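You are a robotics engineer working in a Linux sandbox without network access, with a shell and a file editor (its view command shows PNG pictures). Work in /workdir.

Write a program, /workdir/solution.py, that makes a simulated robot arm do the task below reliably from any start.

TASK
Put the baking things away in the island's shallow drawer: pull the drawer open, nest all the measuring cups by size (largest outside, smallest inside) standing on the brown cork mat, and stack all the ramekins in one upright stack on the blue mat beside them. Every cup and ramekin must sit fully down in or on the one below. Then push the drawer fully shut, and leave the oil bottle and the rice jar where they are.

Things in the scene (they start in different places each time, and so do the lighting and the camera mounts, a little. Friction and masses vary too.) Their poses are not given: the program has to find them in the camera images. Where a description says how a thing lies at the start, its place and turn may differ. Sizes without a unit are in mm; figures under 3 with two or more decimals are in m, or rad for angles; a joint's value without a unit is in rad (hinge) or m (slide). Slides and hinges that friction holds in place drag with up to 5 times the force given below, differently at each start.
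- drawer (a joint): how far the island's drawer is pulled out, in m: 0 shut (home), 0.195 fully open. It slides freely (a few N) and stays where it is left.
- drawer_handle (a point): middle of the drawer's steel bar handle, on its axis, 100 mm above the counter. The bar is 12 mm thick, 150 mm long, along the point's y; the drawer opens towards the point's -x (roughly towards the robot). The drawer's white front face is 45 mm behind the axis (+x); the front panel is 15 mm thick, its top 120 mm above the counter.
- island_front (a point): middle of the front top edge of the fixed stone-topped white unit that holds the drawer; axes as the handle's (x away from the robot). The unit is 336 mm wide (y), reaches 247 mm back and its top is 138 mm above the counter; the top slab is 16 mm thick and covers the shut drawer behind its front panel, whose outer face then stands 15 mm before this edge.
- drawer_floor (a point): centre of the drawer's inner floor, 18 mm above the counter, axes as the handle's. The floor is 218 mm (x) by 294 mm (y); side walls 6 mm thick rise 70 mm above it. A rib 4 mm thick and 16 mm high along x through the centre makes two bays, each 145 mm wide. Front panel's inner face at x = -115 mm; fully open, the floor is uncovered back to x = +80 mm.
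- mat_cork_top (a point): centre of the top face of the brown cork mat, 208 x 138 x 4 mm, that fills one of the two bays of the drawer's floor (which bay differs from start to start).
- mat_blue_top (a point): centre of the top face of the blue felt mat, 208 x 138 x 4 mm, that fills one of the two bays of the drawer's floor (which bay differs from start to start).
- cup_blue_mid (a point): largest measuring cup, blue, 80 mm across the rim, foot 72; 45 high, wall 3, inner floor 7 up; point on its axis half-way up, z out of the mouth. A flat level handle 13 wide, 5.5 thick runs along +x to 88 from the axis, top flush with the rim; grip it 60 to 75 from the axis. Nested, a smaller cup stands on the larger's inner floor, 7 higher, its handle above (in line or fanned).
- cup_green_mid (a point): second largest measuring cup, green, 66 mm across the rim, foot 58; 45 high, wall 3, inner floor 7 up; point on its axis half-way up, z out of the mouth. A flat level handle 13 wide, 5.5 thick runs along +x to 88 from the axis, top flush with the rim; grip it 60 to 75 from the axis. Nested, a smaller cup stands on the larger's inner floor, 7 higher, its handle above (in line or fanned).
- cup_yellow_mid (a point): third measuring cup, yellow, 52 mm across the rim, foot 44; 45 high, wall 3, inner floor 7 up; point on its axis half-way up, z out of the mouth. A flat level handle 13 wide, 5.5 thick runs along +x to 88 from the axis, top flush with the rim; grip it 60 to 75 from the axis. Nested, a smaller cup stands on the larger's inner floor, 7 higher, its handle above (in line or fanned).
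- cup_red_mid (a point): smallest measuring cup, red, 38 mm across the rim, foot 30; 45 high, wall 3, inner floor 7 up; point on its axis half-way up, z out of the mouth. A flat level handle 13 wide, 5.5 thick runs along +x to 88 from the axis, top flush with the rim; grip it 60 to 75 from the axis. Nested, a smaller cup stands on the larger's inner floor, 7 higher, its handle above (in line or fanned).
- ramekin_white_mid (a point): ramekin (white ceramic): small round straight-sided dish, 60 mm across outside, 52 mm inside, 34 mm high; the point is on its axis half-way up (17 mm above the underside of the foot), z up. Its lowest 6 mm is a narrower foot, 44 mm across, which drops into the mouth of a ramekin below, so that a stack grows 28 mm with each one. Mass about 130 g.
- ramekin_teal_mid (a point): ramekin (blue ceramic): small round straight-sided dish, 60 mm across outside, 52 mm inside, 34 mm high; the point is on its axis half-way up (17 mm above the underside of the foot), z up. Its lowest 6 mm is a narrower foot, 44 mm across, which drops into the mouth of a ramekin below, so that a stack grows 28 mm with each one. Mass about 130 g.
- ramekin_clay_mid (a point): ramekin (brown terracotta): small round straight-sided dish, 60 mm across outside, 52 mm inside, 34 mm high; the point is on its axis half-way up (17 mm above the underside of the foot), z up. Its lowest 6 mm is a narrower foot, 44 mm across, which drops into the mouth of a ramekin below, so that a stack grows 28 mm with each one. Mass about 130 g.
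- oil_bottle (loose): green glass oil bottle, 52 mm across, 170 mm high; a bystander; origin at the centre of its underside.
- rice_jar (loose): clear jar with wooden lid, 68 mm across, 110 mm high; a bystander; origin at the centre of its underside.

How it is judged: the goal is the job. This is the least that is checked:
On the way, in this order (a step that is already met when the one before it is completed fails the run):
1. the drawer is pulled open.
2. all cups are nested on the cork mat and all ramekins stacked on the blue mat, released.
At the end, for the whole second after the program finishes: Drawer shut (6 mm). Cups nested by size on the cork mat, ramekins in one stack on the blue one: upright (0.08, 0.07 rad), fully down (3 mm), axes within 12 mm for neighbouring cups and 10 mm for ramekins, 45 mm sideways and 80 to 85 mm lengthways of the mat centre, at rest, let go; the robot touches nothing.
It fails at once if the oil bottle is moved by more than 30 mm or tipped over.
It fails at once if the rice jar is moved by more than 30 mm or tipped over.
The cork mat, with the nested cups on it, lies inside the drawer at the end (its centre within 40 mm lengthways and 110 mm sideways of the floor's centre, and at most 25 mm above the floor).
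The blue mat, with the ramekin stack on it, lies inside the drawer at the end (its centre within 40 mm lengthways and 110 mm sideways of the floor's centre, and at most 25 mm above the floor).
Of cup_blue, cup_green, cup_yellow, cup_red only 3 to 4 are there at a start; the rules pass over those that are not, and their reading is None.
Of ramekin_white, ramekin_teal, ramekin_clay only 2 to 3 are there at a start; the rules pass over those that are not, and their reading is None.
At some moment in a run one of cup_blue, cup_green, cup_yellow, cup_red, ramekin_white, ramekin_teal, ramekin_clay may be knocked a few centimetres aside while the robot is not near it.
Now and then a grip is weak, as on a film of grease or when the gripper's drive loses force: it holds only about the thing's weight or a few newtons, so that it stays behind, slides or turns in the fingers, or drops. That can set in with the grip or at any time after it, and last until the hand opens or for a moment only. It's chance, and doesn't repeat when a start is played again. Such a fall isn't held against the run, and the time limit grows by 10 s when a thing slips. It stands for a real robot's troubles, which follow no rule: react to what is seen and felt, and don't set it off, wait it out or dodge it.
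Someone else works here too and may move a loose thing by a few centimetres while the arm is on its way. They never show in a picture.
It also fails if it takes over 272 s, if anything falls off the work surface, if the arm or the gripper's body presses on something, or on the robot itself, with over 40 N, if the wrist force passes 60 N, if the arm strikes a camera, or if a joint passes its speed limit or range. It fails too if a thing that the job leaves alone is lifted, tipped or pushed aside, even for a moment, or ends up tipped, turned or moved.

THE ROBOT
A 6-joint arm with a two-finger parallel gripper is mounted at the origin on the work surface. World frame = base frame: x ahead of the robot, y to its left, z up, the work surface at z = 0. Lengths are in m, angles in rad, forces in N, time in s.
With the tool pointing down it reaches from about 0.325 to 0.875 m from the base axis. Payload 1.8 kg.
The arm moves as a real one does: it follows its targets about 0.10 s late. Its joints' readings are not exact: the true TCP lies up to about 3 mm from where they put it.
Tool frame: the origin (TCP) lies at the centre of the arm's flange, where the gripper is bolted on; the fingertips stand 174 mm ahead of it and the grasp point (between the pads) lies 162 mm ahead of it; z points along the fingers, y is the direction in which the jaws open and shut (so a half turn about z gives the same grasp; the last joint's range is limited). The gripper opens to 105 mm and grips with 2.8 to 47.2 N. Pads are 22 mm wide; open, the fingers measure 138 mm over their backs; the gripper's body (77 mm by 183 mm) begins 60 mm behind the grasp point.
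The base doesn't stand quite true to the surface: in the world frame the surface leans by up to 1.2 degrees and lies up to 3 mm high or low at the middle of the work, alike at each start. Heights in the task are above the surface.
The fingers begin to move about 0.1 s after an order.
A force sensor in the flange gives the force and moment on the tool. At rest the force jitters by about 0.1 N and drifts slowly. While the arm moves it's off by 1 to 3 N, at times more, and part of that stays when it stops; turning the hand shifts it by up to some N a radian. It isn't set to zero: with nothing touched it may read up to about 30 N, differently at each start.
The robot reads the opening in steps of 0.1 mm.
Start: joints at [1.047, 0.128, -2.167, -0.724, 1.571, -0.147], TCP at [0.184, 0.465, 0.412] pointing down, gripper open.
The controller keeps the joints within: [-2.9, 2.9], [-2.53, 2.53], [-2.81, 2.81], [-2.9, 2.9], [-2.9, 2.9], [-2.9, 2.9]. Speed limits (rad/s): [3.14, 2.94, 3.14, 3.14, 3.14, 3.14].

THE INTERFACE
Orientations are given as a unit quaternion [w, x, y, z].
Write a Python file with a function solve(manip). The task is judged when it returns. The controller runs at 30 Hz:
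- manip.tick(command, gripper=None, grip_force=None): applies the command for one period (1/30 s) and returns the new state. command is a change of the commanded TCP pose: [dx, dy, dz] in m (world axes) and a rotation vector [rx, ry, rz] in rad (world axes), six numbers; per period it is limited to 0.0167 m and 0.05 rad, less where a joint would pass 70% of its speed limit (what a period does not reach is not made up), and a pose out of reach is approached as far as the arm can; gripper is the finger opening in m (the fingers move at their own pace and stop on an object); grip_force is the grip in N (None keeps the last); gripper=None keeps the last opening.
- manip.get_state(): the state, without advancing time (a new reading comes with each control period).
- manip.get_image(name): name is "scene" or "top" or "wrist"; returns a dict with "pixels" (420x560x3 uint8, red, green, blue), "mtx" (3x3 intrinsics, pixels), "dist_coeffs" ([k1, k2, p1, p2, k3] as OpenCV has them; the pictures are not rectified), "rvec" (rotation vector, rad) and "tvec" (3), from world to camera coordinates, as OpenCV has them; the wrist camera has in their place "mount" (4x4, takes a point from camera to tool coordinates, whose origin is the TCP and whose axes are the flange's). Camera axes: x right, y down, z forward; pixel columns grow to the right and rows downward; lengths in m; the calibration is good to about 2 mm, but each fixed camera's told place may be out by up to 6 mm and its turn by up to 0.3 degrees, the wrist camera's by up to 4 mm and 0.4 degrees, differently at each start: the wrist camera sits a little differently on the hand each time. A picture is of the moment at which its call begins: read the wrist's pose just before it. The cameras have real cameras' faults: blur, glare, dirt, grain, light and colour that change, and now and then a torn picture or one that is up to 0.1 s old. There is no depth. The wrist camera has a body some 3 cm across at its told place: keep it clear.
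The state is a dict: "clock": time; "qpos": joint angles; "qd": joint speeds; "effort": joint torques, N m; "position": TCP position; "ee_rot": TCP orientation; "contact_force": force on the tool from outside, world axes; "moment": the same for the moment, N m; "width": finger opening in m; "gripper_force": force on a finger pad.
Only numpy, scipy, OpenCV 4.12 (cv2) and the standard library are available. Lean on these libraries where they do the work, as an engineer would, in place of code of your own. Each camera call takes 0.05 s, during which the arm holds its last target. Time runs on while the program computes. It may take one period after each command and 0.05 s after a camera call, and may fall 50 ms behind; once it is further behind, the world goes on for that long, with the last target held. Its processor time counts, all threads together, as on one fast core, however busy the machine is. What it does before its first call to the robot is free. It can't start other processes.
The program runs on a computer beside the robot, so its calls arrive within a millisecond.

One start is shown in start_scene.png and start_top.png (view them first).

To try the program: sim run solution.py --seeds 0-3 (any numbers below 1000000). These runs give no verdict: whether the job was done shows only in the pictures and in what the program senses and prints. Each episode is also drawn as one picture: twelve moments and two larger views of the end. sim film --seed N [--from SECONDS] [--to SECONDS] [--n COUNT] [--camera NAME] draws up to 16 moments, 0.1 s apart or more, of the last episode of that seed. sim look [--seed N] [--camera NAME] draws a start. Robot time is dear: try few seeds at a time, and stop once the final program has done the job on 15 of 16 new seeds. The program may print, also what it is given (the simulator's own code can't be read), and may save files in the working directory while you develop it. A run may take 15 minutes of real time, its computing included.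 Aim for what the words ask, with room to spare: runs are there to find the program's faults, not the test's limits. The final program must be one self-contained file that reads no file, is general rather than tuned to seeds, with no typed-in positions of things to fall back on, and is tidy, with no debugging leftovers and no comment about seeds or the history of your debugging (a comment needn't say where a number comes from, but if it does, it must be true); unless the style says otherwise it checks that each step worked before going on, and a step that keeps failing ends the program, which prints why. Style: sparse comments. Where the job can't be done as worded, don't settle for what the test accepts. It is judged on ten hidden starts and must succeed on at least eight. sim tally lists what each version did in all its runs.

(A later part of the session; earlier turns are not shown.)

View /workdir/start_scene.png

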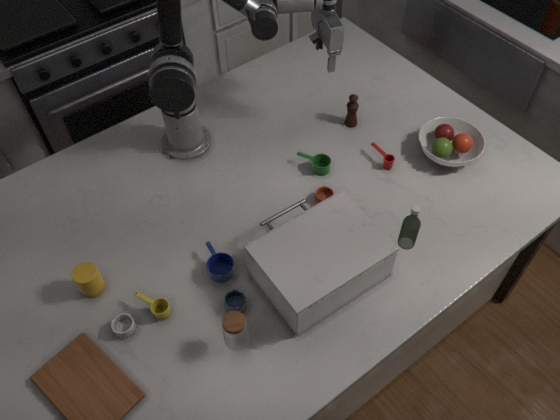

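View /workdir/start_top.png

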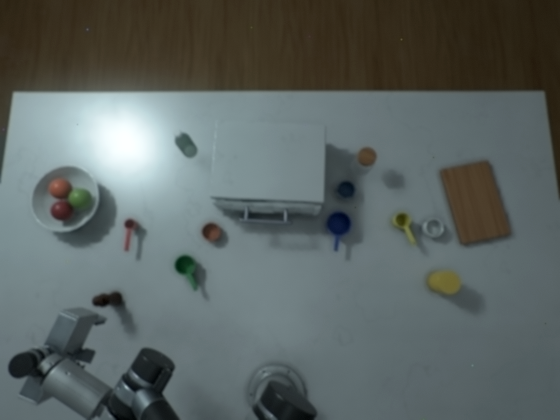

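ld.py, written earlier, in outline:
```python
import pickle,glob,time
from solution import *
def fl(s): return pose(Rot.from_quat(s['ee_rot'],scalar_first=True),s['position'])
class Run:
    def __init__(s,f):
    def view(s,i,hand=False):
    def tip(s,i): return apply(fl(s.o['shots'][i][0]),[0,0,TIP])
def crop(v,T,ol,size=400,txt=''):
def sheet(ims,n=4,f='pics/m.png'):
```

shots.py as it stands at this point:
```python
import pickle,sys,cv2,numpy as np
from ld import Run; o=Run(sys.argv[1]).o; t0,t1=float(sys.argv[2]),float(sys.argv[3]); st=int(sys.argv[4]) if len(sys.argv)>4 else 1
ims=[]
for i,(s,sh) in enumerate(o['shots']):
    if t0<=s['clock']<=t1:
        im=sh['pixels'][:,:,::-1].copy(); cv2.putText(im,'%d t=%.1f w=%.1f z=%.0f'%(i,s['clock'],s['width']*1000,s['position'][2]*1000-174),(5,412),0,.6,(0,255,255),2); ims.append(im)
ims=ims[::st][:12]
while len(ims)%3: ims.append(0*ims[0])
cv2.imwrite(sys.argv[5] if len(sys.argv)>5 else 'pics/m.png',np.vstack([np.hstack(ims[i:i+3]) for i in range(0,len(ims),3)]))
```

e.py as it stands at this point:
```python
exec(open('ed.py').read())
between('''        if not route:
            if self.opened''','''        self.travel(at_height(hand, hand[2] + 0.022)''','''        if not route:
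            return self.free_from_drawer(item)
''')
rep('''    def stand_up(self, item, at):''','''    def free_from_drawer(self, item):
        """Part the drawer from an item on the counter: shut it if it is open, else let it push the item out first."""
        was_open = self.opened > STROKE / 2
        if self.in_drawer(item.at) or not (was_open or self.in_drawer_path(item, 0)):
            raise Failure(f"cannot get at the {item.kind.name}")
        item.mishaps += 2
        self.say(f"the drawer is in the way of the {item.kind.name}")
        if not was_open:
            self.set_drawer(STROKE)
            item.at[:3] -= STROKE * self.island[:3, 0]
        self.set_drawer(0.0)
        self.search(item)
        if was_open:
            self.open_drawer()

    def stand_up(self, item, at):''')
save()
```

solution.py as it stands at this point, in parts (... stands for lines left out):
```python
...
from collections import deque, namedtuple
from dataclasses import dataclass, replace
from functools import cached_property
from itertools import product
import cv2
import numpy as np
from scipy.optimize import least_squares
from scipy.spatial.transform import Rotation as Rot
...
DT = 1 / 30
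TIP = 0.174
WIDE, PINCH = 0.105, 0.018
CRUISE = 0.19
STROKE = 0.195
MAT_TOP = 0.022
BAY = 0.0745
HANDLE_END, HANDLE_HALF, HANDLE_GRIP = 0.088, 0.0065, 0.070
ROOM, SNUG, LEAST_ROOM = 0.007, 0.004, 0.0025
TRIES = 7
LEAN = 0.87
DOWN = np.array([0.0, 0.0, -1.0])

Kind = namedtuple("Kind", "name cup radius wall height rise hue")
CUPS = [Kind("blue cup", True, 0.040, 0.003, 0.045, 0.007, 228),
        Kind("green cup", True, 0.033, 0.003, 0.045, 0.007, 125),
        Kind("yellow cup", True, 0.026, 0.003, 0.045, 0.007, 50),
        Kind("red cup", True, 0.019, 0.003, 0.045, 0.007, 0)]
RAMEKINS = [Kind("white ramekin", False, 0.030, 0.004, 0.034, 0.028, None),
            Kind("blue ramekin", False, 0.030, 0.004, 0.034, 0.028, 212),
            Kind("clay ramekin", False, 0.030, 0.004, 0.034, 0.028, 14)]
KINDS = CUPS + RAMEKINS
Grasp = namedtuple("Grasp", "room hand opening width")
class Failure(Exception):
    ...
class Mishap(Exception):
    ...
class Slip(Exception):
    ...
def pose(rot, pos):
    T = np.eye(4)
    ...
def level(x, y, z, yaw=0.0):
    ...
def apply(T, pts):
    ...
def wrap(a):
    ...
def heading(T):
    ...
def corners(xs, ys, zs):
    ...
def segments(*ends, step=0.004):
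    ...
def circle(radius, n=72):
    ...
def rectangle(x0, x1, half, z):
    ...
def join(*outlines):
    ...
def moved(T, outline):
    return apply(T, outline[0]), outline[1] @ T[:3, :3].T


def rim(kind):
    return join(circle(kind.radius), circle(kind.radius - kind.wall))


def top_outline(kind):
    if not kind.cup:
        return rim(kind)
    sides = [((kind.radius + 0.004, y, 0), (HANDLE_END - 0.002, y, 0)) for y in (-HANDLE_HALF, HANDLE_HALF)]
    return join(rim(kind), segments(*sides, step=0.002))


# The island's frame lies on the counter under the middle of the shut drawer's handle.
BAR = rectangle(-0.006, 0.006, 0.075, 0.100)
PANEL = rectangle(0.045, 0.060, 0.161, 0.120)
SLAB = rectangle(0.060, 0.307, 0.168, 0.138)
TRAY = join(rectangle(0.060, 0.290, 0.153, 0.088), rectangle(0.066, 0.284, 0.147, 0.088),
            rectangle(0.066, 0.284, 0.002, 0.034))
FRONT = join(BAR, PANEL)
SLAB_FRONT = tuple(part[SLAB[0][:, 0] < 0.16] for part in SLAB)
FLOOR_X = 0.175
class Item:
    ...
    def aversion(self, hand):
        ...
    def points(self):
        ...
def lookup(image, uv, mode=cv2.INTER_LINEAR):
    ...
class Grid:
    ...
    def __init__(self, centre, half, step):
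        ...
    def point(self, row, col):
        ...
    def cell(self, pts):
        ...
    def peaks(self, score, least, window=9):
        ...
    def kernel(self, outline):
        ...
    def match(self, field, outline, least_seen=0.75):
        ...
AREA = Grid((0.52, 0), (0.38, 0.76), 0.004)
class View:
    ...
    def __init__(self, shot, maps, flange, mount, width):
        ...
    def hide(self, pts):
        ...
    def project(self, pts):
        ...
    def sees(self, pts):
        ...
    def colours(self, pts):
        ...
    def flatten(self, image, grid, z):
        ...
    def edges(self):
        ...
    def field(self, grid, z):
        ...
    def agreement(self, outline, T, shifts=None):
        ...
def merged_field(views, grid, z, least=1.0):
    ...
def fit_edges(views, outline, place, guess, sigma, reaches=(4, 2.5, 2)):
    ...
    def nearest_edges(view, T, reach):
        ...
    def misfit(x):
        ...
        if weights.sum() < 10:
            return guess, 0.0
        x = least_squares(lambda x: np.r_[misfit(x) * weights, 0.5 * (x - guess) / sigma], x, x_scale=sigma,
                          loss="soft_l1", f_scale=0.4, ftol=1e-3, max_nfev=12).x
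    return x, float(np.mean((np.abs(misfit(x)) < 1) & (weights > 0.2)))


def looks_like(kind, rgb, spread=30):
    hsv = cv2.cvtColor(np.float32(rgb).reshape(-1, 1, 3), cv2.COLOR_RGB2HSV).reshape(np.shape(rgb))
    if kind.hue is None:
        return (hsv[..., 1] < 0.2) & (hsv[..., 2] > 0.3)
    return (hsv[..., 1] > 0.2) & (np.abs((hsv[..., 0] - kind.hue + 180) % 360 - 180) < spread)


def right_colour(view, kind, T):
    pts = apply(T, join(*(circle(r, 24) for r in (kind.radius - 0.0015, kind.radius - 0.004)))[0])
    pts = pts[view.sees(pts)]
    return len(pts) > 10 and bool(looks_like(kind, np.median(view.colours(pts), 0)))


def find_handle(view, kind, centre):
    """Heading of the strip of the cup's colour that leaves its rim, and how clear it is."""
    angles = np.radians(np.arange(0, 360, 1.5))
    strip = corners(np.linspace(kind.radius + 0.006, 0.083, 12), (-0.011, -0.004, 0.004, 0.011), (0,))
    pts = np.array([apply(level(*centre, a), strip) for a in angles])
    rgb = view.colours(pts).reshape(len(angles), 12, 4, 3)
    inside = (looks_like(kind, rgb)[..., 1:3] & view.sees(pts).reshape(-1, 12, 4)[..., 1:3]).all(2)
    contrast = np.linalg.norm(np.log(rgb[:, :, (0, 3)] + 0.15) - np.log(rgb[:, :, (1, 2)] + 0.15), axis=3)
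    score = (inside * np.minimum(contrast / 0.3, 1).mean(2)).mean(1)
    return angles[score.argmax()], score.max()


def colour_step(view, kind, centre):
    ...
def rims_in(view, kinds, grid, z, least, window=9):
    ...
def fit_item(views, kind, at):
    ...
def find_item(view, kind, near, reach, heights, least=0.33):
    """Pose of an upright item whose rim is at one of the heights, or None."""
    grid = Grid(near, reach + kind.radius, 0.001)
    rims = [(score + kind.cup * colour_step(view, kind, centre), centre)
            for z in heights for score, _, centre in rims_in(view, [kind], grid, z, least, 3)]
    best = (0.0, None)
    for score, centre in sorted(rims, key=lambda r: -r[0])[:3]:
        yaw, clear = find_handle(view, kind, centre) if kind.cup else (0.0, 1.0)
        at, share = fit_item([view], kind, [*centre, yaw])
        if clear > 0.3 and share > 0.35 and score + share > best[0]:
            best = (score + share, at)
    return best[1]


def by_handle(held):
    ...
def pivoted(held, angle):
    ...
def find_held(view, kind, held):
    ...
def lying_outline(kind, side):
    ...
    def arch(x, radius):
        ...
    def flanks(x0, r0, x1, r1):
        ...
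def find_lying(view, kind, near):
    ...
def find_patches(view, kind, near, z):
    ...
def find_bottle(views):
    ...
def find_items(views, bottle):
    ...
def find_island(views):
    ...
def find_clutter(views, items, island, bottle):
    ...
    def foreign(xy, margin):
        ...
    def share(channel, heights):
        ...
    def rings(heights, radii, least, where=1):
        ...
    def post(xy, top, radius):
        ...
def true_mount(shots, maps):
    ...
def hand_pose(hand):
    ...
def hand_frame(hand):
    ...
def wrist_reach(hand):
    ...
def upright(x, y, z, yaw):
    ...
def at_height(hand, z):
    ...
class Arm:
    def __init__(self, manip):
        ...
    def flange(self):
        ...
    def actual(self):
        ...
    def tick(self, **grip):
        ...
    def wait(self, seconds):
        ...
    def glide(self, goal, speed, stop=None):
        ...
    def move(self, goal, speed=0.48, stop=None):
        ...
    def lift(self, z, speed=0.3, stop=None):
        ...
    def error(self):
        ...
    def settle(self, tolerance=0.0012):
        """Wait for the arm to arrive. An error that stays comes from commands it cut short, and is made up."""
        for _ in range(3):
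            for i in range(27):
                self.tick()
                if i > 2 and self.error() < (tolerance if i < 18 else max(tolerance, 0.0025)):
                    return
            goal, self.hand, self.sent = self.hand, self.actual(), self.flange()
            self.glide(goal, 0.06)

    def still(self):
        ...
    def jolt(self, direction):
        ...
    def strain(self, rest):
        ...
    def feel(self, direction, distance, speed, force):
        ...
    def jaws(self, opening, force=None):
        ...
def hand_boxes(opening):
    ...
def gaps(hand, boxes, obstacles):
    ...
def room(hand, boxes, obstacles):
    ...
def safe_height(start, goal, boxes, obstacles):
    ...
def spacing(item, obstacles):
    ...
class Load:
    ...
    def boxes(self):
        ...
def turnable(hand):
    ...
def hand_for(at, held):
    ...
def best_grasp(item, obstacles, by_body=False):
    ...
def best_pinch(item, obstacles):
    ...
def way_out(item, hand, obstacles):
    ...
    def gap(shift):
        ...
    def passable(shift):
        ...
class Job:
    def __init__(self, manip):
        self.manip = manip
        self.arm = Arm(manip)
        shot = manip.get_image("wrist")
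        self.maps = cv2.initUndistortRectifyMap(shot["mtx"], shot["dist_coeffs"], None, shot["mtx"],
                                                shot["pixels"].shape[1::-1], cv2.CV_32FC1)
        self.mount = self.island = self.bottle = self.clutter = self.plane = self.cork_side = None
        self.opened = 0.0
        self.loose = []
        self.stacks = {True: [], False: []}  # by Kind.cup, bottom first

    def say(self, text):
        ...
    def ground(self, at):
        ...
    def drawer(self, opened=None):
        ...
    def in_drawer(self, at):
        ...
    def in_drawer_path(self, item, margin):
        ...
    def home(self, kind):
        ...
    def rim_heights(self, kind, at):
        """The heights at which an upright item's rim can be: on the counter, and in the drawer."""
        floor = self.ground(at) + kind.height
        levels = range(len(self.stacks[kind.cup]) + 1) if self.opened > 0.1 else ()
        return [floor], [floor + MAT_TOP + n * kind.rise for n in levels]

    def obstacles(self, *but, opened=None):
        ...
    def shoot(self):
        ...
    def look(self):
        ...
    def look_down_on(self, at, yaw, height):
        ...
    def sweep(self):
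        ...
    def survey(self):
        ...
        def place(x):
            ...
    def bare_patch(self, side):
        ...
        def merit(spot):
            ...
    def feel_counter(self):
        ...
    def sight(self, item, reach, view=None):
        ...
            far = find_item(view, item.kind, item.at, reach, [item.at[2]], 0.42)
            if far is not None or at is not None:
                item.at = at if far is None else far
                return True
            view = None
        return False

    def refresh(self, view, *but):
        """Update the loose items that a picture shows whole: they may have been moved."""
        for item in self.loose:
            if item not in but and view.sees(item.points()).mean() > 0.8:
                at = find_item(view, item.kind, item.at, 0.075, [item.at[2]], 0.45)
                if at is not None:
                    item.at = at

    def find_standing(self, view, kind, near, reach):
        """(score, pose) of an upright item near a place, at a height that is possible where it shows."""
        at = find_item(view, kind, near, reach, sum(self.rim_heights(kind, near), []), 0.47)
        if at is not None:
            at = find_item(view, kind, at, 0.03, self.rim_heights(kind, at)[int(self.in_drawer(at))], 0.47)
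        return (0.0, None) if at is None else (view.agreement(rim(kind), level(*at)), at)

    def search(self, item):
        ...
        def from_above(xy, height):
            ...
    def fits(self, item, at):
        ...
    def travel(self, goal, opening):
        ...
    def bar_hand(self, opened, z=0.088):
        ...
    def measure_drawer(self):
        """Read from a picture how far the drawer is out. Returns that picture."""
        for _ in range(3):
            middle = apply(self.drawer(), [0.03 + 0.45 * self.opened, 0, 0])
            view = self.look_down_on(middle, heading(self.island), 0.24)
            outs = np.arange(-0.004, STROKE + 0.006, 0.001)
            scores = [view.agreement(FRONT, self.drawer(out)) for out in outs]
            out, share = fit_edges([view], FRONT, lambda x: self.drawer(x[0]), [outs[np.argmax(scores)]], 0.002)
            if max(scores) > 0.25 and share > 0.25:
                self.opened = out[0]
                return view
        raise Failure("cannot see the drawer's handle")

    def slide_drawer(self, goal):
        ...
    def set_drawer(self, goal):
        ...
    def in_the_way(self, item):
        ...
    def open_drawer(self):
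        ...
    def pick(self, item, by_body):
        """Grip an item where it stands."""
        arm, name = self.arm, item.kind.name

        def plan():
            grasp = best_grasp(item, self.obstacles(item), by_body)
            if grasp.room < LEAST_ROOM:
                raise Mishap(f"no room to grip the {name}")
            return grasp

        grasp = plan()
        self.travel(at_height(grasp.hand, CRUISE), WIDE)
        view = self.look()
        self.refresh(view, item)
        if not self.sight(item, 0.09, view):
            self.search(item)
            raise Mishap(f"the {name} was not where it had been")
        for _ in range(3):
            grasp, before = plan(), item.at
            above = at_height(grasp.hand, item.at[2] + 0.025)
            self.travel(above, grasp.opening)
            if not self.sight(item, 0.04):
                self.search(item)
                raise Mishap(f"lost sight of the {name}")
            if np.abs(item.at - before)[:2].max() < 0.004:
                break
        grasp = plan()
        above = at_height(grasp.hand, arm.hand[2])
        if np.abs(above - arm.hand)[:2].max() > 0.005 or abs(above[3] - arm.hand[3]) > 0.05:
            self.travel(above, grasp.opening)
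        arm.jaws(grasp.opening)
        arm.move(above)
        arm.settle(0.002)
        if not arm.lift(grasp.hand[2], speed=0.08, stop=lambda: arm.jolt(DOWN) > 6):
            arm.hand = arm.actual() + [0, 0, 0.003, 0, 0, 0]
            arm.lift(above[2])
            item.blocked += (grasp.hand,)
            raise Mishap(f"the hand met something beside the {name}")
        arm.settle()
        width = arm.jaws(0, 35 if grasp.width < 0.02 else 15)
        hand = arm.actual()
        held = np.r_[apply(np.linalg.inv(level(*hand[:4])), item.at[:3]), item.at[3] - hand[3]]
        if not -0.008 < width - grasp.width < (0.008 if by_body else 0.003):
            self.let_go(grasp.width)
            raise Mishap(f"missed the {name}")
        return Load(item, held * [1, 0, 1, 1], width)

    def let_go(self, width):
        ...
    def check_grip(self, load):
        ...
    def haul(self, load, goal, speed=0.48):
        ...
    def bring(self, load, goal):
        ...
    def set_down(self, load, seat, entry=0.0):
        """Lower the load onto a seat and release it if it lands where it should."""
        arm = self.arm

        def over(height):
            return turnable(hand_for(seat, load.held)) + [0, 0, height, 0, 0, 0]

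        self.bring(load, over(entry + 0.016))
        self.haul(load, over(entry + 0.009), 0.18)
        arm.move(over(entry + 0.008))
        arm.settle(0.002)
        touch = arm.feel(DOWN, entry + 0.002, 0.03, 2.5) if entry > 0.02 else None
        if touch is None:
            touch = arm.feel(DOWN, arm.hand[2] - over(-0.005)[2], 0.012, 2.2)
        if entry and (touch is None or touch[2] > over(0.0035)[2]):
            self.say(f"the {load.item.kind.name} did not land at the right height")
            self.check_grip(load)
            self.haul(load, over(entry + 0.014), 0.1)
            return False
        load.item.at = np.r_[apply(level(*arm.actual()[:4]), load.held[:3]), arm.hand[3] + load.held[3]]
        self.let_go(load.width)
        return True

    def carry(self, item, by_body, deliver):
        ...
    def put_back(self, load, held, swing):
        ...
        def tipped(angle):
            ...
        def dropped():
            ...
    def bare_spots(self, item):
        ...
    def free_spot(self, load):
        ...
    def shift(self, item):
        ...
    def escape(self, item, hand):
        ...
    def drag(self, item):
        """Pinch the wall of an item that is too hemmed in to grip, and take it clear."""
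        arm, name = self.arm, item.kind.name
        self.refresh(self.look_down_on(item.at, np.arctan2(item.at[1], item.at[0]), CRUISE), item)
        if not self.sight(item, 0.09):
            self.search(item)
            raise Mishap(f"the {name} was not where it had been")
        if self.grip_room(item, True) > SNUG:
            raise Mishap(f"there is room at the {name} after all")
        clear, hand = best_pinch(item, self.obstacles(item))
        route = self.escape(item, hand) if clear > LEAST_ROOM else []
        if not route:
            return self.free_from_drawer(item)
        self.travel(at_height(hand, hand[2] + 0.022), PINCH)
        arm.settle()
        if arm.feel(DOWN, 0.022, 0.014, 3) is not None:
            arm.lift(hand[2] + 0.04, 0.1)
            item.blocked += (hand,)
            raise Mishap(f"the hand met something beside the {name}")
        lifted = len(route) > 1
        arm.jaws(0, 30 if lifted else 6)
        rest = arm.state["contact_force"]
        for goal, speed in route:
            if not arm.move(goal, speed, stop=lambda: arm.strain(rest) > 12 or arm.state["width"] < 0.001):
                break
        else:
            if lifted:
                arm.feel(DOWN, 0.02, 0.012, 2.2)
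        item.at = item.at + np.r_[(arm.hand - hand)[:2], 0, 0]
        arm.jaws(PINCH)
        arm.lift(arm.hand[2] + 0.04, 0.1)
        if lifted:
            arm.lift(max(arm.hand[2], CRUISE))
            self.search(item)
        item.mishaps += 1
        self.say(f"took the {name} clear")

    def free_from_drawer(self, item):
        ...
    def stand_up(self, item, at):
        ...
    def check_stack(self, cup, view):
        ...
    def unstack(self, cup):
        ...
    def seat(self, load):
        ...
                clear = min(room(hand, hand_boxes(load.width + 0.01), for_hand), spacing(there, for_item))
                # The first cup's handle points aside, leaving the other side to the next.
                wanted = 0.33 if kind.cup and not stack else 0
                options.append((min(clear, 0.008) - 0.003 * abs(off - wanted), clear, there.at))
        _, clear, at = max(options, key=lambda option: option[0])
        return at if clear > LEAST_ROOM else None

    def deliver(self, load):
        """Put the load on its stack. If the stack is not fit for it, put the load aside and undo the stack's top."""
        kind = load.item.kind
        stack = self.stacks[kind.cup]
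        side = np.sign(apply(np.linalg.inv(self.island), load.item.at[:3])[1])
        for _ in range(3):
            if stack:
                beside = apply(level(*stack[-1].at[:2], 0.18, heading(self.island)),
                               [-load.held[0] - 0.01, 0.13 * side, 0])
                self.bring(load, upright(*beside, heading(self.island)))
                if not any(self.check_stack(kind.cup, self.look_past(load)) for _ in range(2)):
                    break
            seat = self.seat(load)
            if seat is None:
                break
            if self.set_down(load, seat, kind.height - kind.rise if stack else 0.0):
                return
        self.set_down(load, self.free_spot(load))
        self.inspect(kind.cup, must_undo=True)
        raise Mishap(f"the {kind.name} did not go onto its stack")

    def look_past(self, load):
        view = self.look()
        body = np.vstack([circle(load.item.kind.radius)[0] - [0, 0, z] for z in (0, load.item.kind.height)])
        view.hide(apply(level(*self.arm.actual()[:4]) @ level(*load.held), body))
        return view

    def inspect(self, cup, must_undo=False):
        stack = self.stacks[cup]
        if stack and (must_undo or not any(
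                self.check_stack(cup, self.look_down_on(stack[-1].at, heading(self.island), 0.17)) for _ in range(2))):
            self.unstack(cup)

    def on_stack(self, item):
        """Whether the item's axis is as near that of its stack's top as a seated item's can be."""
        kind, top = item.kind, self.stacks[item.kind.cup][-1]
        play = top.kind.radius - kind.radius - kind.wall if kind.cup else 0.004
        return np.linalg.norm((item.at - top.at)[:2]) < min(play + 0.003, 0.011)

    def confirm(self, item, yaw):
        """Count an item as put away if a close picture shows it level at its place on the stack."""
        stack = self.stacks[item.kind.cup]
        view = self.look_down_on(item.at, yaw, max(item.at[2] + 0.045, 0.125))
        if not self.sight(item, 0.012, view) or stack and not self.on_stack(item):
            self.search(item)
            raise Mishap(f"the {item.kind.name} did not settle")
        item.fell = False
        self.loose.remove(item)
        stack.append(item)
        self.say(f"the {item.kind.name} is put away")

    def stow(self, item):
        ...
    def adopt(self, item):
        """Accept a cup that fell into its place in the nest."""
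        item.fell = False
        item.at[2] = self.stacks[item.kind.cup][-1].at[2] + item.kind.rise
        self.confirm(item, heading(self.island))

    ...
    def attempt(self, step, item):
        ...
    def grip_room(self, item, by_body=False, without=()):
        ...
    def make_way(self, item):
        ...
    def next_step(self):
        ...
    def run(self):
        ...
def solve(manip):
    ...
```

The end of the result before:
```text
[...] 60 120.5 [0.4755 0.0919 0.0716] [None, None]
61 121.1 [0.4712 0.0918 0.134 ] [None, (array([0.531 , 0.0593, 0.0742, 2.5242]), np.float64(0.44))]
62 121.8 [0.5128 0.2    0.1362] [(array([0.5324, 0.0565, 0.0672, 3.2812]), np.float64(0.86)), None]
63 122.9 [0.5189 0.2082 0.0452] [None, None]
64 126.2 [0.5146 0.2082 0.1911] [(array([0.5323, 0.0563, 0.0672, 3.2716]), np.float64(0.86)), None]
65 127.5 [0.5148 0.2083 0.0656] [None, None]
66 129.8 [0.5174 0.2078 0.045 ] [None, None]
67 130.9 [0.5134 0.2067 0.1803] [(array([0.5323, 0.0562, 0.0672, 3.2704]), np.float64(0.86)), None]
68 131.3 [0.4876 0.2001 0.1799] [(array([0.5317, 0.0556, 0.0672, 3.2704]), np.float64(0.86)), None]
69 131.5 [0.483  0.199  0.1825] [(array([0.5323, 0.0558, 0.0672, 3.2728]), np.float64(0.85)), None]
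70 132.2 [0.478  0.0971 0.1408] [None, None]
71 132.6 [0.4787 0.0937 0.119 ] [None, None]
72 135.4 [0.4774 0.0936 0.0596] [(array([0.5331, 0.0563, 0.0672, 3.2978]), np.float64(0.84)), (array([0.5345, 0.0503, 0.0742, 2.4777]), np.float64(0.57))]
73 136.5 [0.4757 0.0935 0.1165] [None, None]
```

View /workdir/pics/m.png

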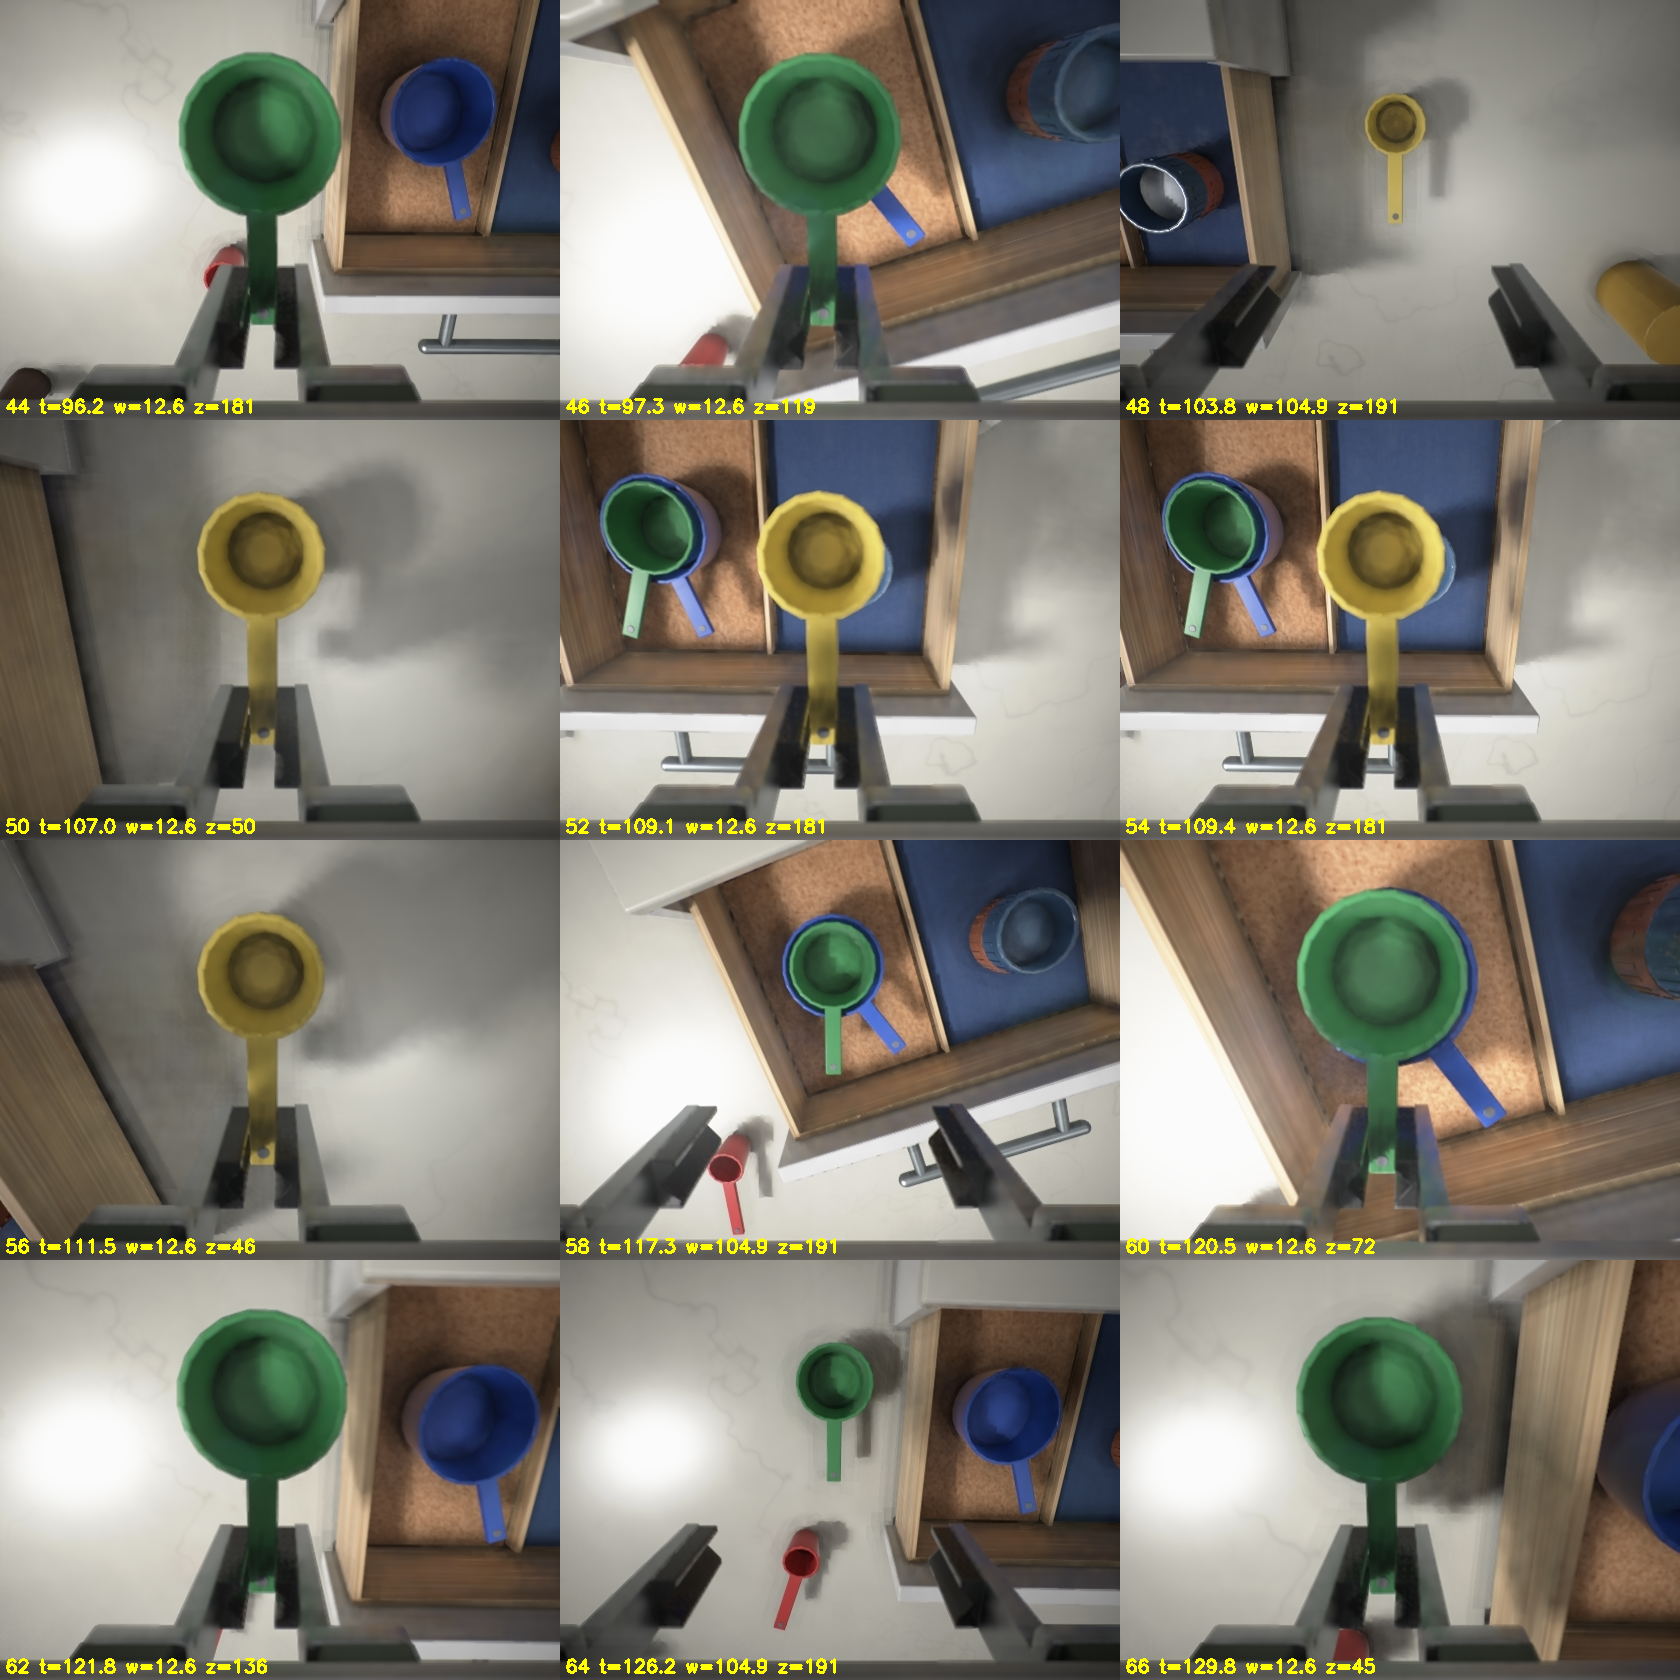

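```bash
cd /workdir && python3 - <<'X'
from ld import *
np.set_printoptions(precision=3)
r=Run('d/r25969193'); k=CUPS[1]
for i in (47,52,53):
    v=r.view(i); c=np.array([.5365,.056,.0742])
    rs=rims_in(v,[k],Grid(c,.04,.001),c[2],.3,3); print(i,rs[:2],find_handle(v,k,rs[0][2]))
    p=apply(level(*rs[0][2],2.598),corners(np.linspace(.04,.08,4),[0],[0])); print(cv2.cvtColor(v.colours(p[None]),cv2.COLOR_RGB2HSV), fit_item([v],k,[*rs[0][2],2.598]))
X
python3 shots.py d/r25854822 41 47 1
```

View /workdir/pics/m.png

```text
47 [(np.float32(0.8453851), Kind(name='green cup', cup=True, radius=0.033, wall=0.003, height=0.045, rise=0.007, hue=125), array([0.534, 0.055, 0.074])), (np.float32(0.6342461), Kind(name='green cup', cup=True, radius=0.033, wall=0.003, height=0.045, rise=0.007, hue=125), array([0.532, 0.049, 0.074]))] (np.float64(2.5918139392115793), np.float32(1.0))
[[[136.379   0.442   0.577]
  [135.115   0.436   0.689]
  [135.362   0.431   0.754]
  [165.675   0.111   0.671]]] (array([0.534, 0.056, 0.074, 2.599]), 0.90625)
52 [(np.float32(0.86922175), Kind(name='green cup', cup=True, radius=0.033, wall=0.003, height=0.045, rise=0.007, hue=125), array([0.536, 0.057, 0.074])), (np.float32(0.8612331), Kind(name='green cup', cup=True, radius=0.033, wall=0.003, height=0.045, rise=0.007, hue=125), array([0.537, 0.055, 0.074]))] (np.float64(2.644173816771409), np.float32(0.083333336))
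[[[145.791   0.207   0.974]
  [147.028   0.188   1.043]
  [148.481   0.18    1.046]
  [204.714   0.078   1.01 ]]] (array([0.537, 0.057, 0.074, 2.611]), 0.96875)
53 [(np.float32(0.88810503), Kind(name='green cup', cup=True, radius=0.033, wall=0.003, height=0.045, rise=0.007, hue=125), array([0.536, 0.056, 0.074]))] (np.float64(2.644173816771409), np.float32(0.16666667))
[[[144.025   0.212   0.952]
  [146.612   0.191   1.014]
  [147.018   0.185   1.033]
  [211.096   0.078   1.019]]] (array([0.537, 0.056, 0.074, 2.605]), 0.9635416666666666)
```

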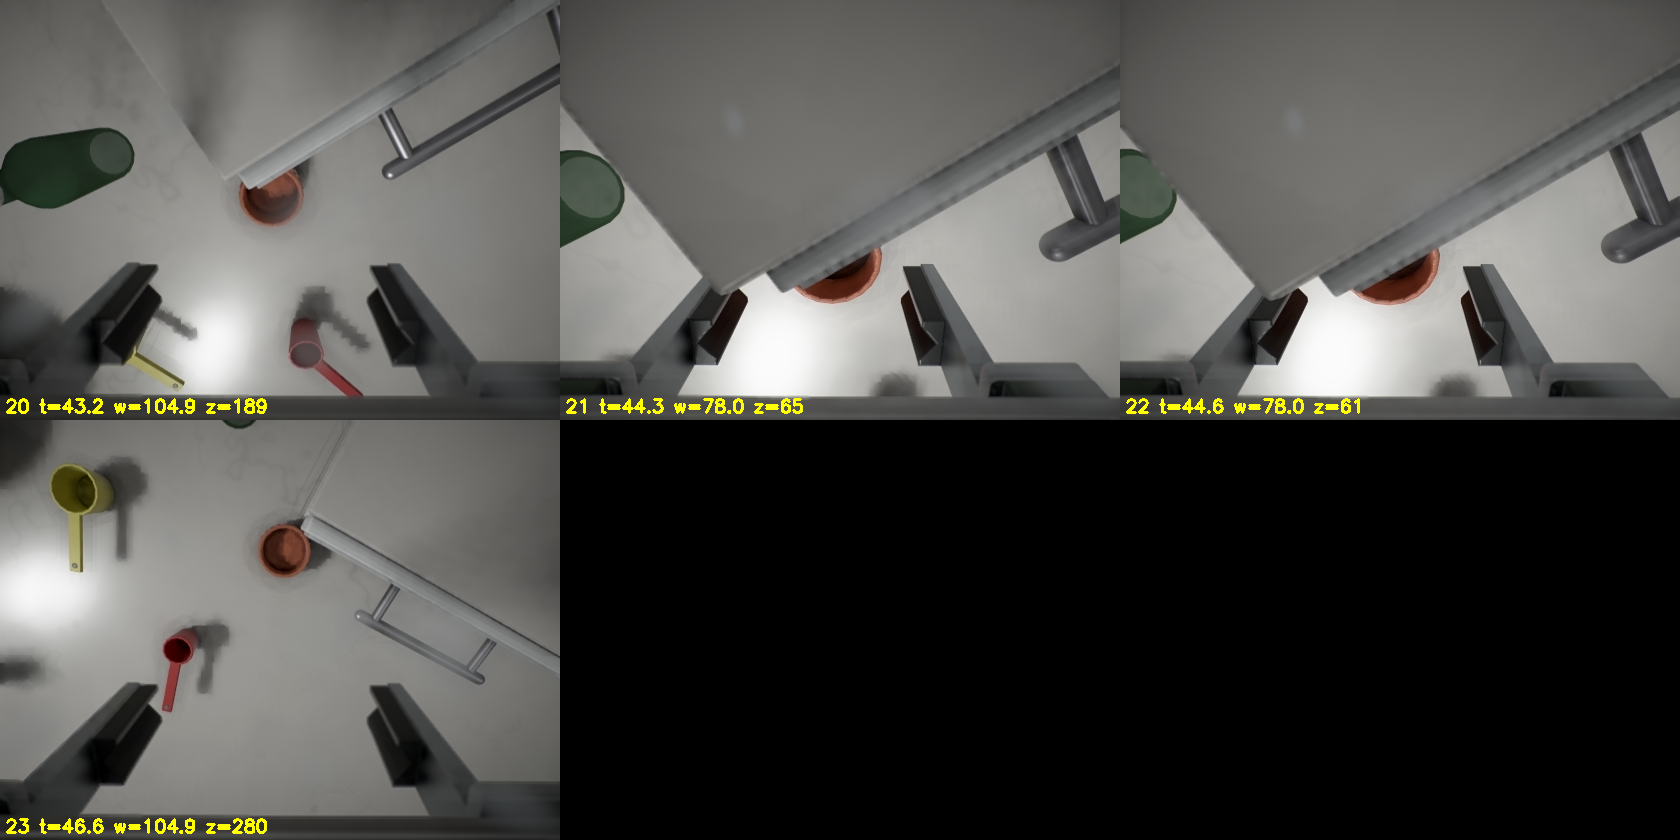

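```bash
cd /workdir && cp solution.py v_prev.py && cat > e.py <<'X'
exec(open('ed.py').read())
rep("def looks_like(kind, rgb, spread=30):","def looks_like(kind, rgb, spread=30, palest=0.2):")
rep("    return (hsv[..., 1] > 0.2) & (np.abs(","    return (hsv[..., 1] > palest) & (np.abs(")
rep('''    return len(pts) > 10 and bool(looks_like(kind, np.median(view.colours(pts), 0)))''',
'''    return len(pts) > 10 and bool(looks_like(kind, np.median(view.colours(pts), 0), palest=GLARE if kind.cup else 0.2))''')
rep("LEAN = 0.87\n","LEAN = 0.87\nGLARE = 0.11  # the saturation that glare may leave of a cup's colour\n")
rep('''    inside = (looks_like(kind, rgb)[..., 1:3] & view.sees(pts).reshape(-1, 12, 4)[..., 1:3]).all(2)
''','''    coloured = 0.4 * looks_like(kind, rgb) + 0.6 * looks_like(kind, rgb, palest=GLARE)
    inside = (coloured * view.sees(pts).reshape(-1, 12, 4))[..., 1:3].min(2)
''')
rep('''        at, share = fit_item([view], kind, [*centre, yaw])
        if clear > 0.3 and share > 0.35 and score + share > best[0]:''','''        unturned = clear <= 0.3 and len(near) == 4
        at, share = fit_item([view], kind, [*centre, near[3] if unturned else yaw])
        if unturned:
            clear = view.agreement(handle(kind), level(*at)) - 0.2
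        if clear > 0.3 and share > 0.35 and score + share > best[0]:''')
between('''def top_outline(kind):''','''# The island's frame''','''def handle(kind):
    sides = [((kind.radius + 0.004, y, 0), (HANDLE_END - 0.002, y, 0)) for y in (-HANDLE_HALF, HANDLE_HALF)]
    return segments(*sides, step=0.002)


def top_outline(kind):
    return join(rim(kind), handle(kind)) if kind.cup else rim(kind)


''')
rep('''        levels = range(len(self.stacks[kind.cup]) + 1) if self.opened > 0.1 else ()
''','''        stack = self.stacks[kind.cup]
        levels = range(len(stack) + 1) if self.opened > 0.1 else ()
''')
rep('''            at = find_item(view, kind, at, 0.03, self.rim_heights(kind, at)[int(self.in_drawer(at))], 0.47)
''','''            heights, stack = self.rim_heights(kind, at)[int(self.in_drawer(at))], self.stacks[kind.cup]
            if stack and np.linalg.norm((at - stack[-1].at)[:2]) < 0.012:
                heights = [stack[-1].at[2] + kind.rise]
            at = find_item(view, kind, at, 0.03, heights, 0.47)
''')
rep('''        stack = self.stacks[kind.cup]
        levels = range(len(stack) + 1) if''','''        levels = range(len(self.stacks[kind.cup]) + 1) if''')
rep('''    def refresh(self, view, *but):''','''    def locate(self, item, reach, view=None):
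        """Sight an item, or else find it from above: the island or glare can hide it from the hand's own place."""
        before = item.at
        if not self.sight(item, reach, view):
            self.search(item)
            if np.linalg.norm((item.at - before)[:3]) > 0.01:
                raise Mishap(f"the {item.kind.name} was not where it had been")

    def refresh(self, view, *but):''')
between('''        if not self.sight(item, 0.09, view):''','''        arm.jaws(grasp.opening)
        arm.move(above)''','''        self.locate(item, 0.09, view)
        for _ in range(3):
            grasp, before = plan(), item.at
            self.travel(at_height(grasp.hand, item.at[2] + 0.025), grasp.opening)
            self.locate(item, 0.04)
            if np.abs(item.at - before)[:2].max() < 0.004:
                break
        grasp = plan()
        above = at_height(grasp.hand, item.at[2] + 0.025)
        if np.abs(above - arm.hand)[:3].max() > 0.005 or abs(above[3] - arm.hand[3]) > 0.05:
            self.travel(above, grasp.opening)
''')
rep('''        if not self.sight(item, 0.09):
            self.search(item)
            raise Mishap(f"the {name} was not where it had been")
''','''        self.locate(item, 0.09)
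''')
rep("arm.hand[2] - over(-0.005)[2], 0.012, 2.2)","arm.hand[2] - over(-0.010 if entry else -0.006)[2], 0.012, 2.2)")
rep('''        load.item.at = np.r_[apply(level(*arm.actual()[:4]), load.held[:3]), arm.hand[3] + load.held[3]]
''','''        x, y, _ = apply(level(*arm.actual()[:4]), load.held[:3])
        load.item.at = np.array([x, y, seat[2], arm.hand[3] + load.held[3]])
''')
between('''    def deliver(self, load):''','''    def look_past(''','''    def check_in_passing(self, load):
        """Whether the load's stack looks right from beside it, on either side."""
        cup, yaw = load.item.kind.cup, heading(self.island)
        near = np.sign(apply(np.linalg.inv(self.island), load.item.at[:3])[1])
        for side in near, -near:
            beside = apply(level(*self.stacks[cup][-1].at[:2], 0.18, yaw), [-load.held[0] - 0.01, 0.13 * side, 0])
            self.bring(load, upright(*beside, yaw))
            if any(self.check_stack(cup, self.look_past(load)) for _ in range(2)):
                return True
        return False

    def deliver(self, load):
        """Put the load on its stack. If the stack is not fit for it, put the load aside and see to the stack."""
        kind = load.item.kind
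        stack = self.stacks[kind.cup]
        looks_right = True
        for _ in range(3):
            looks_right = not stack or stack[-1] is self.inspected or self.check_in_passing(load)
            self.inspected = None
            seat = self.seat(load) if looks_right else None
            if seat is None:
                break
            if self.set_down(load, seat, kind.height - kind.rise if stack else 0.0):
                return
        self.set_down(load, self.free_spot(load))
        if not looks_right:
            self.inspect(kind.cup)
        elif stack:
            self.unstack(kind.cup)
        raise Mishap(f"the {kind.name} did not go onto its stack")

''')
between('''    def inspect(self, cup''','''    def on_stack(''','''    def inspect(self, cup):
        top = self.stacks[cup][-1]
        if any(self.check_stack(cup, self.look_down_on(top.at, heading(self.island), 0.17)) for _ in range(2)):
            self.inspected = top
        else:
            self.unstack(cup)

''')
rep('''        looks_right = True
        for _ in range(3):''','''        for _ in range(3):''')
rep("self.plane = self.cork_side = None","self.plane = self.cork_side = self.inspected = None")
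rep('''        item.fell = False
        item.at[2] = self.stacks[item.kind.cup][-1].at[2] + item.kind.rise
        self.confirm''','''        item.fell = False
        self.confirm''')
save()
X
python3 e.py; python3 -m pyflakes solution.py; awk 'length>120' solution.py; cat > t21.py <<'X'
import sys,glob,importlib,pickle,os
from ld import *
import v_prev, solution
ds=[d for d in sorted(glob.glob('d/r*'),key=os.path.getmtime) if len(glob.glob(d+'/*.pkl'))>14][-45:]
seen=set()
for d in ds:
    try: r=Run(d)
    except Exception as e: continue
    key=tuple(np.round(r.o['shots'][0][1]['mount'][:3,3],6))
    if key in seen: continue
    seen.add(key)
    V=[r.view(i) for i in range(1,12)]; b=find_bottle(V)
    A={k.name:i.at for k,i in v_prev.find_items(V,b).items()}; B={k.name:i.at for k,i in solution.find_items(V,b).items()}
    print(d,len(A),len(B),set(A)^set(B),max(np.abs((A[k]-B[k])*[1000,1000,0,57]).max() for k in A if k in B).round(1),flush=True)
r=Run('d/r25969193')
for i in (52,53): print(find_item(r.view(i),CUPS[1],np.array([.5343,.0556,.0742,2.598]),.005,[.0742],.42),find_handle(r.view(i),CUPS[1],[.5365,.056,.0742]))
X
python3 t21.py
```

```text
d/r18781959 6 6 set() 0.0
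d/r19212804 6 6 set() 0.0
d/r19212995 5 5 set() 0.0
d/r19747783 6 6 set() 0.0
d/r20050030 7 7 set() 0.0
d/r21741386 7 7 set() 0.0
d/r21741278 6 6 set() 0.0
d/r22453639 7 7 set() 0.0
d/r24701602 7 7 set() 0.0
d/r25969193 6 6 set() 0.0
[0.5 0.1 0.1 2.6] (np.float64(2.5918139392115793), np.float64(0.5999999999999999))
[0.5 0.1 0.1 2.6] (np.float64(2.5918139392115793), np.float64(0.5999999999999999))
```

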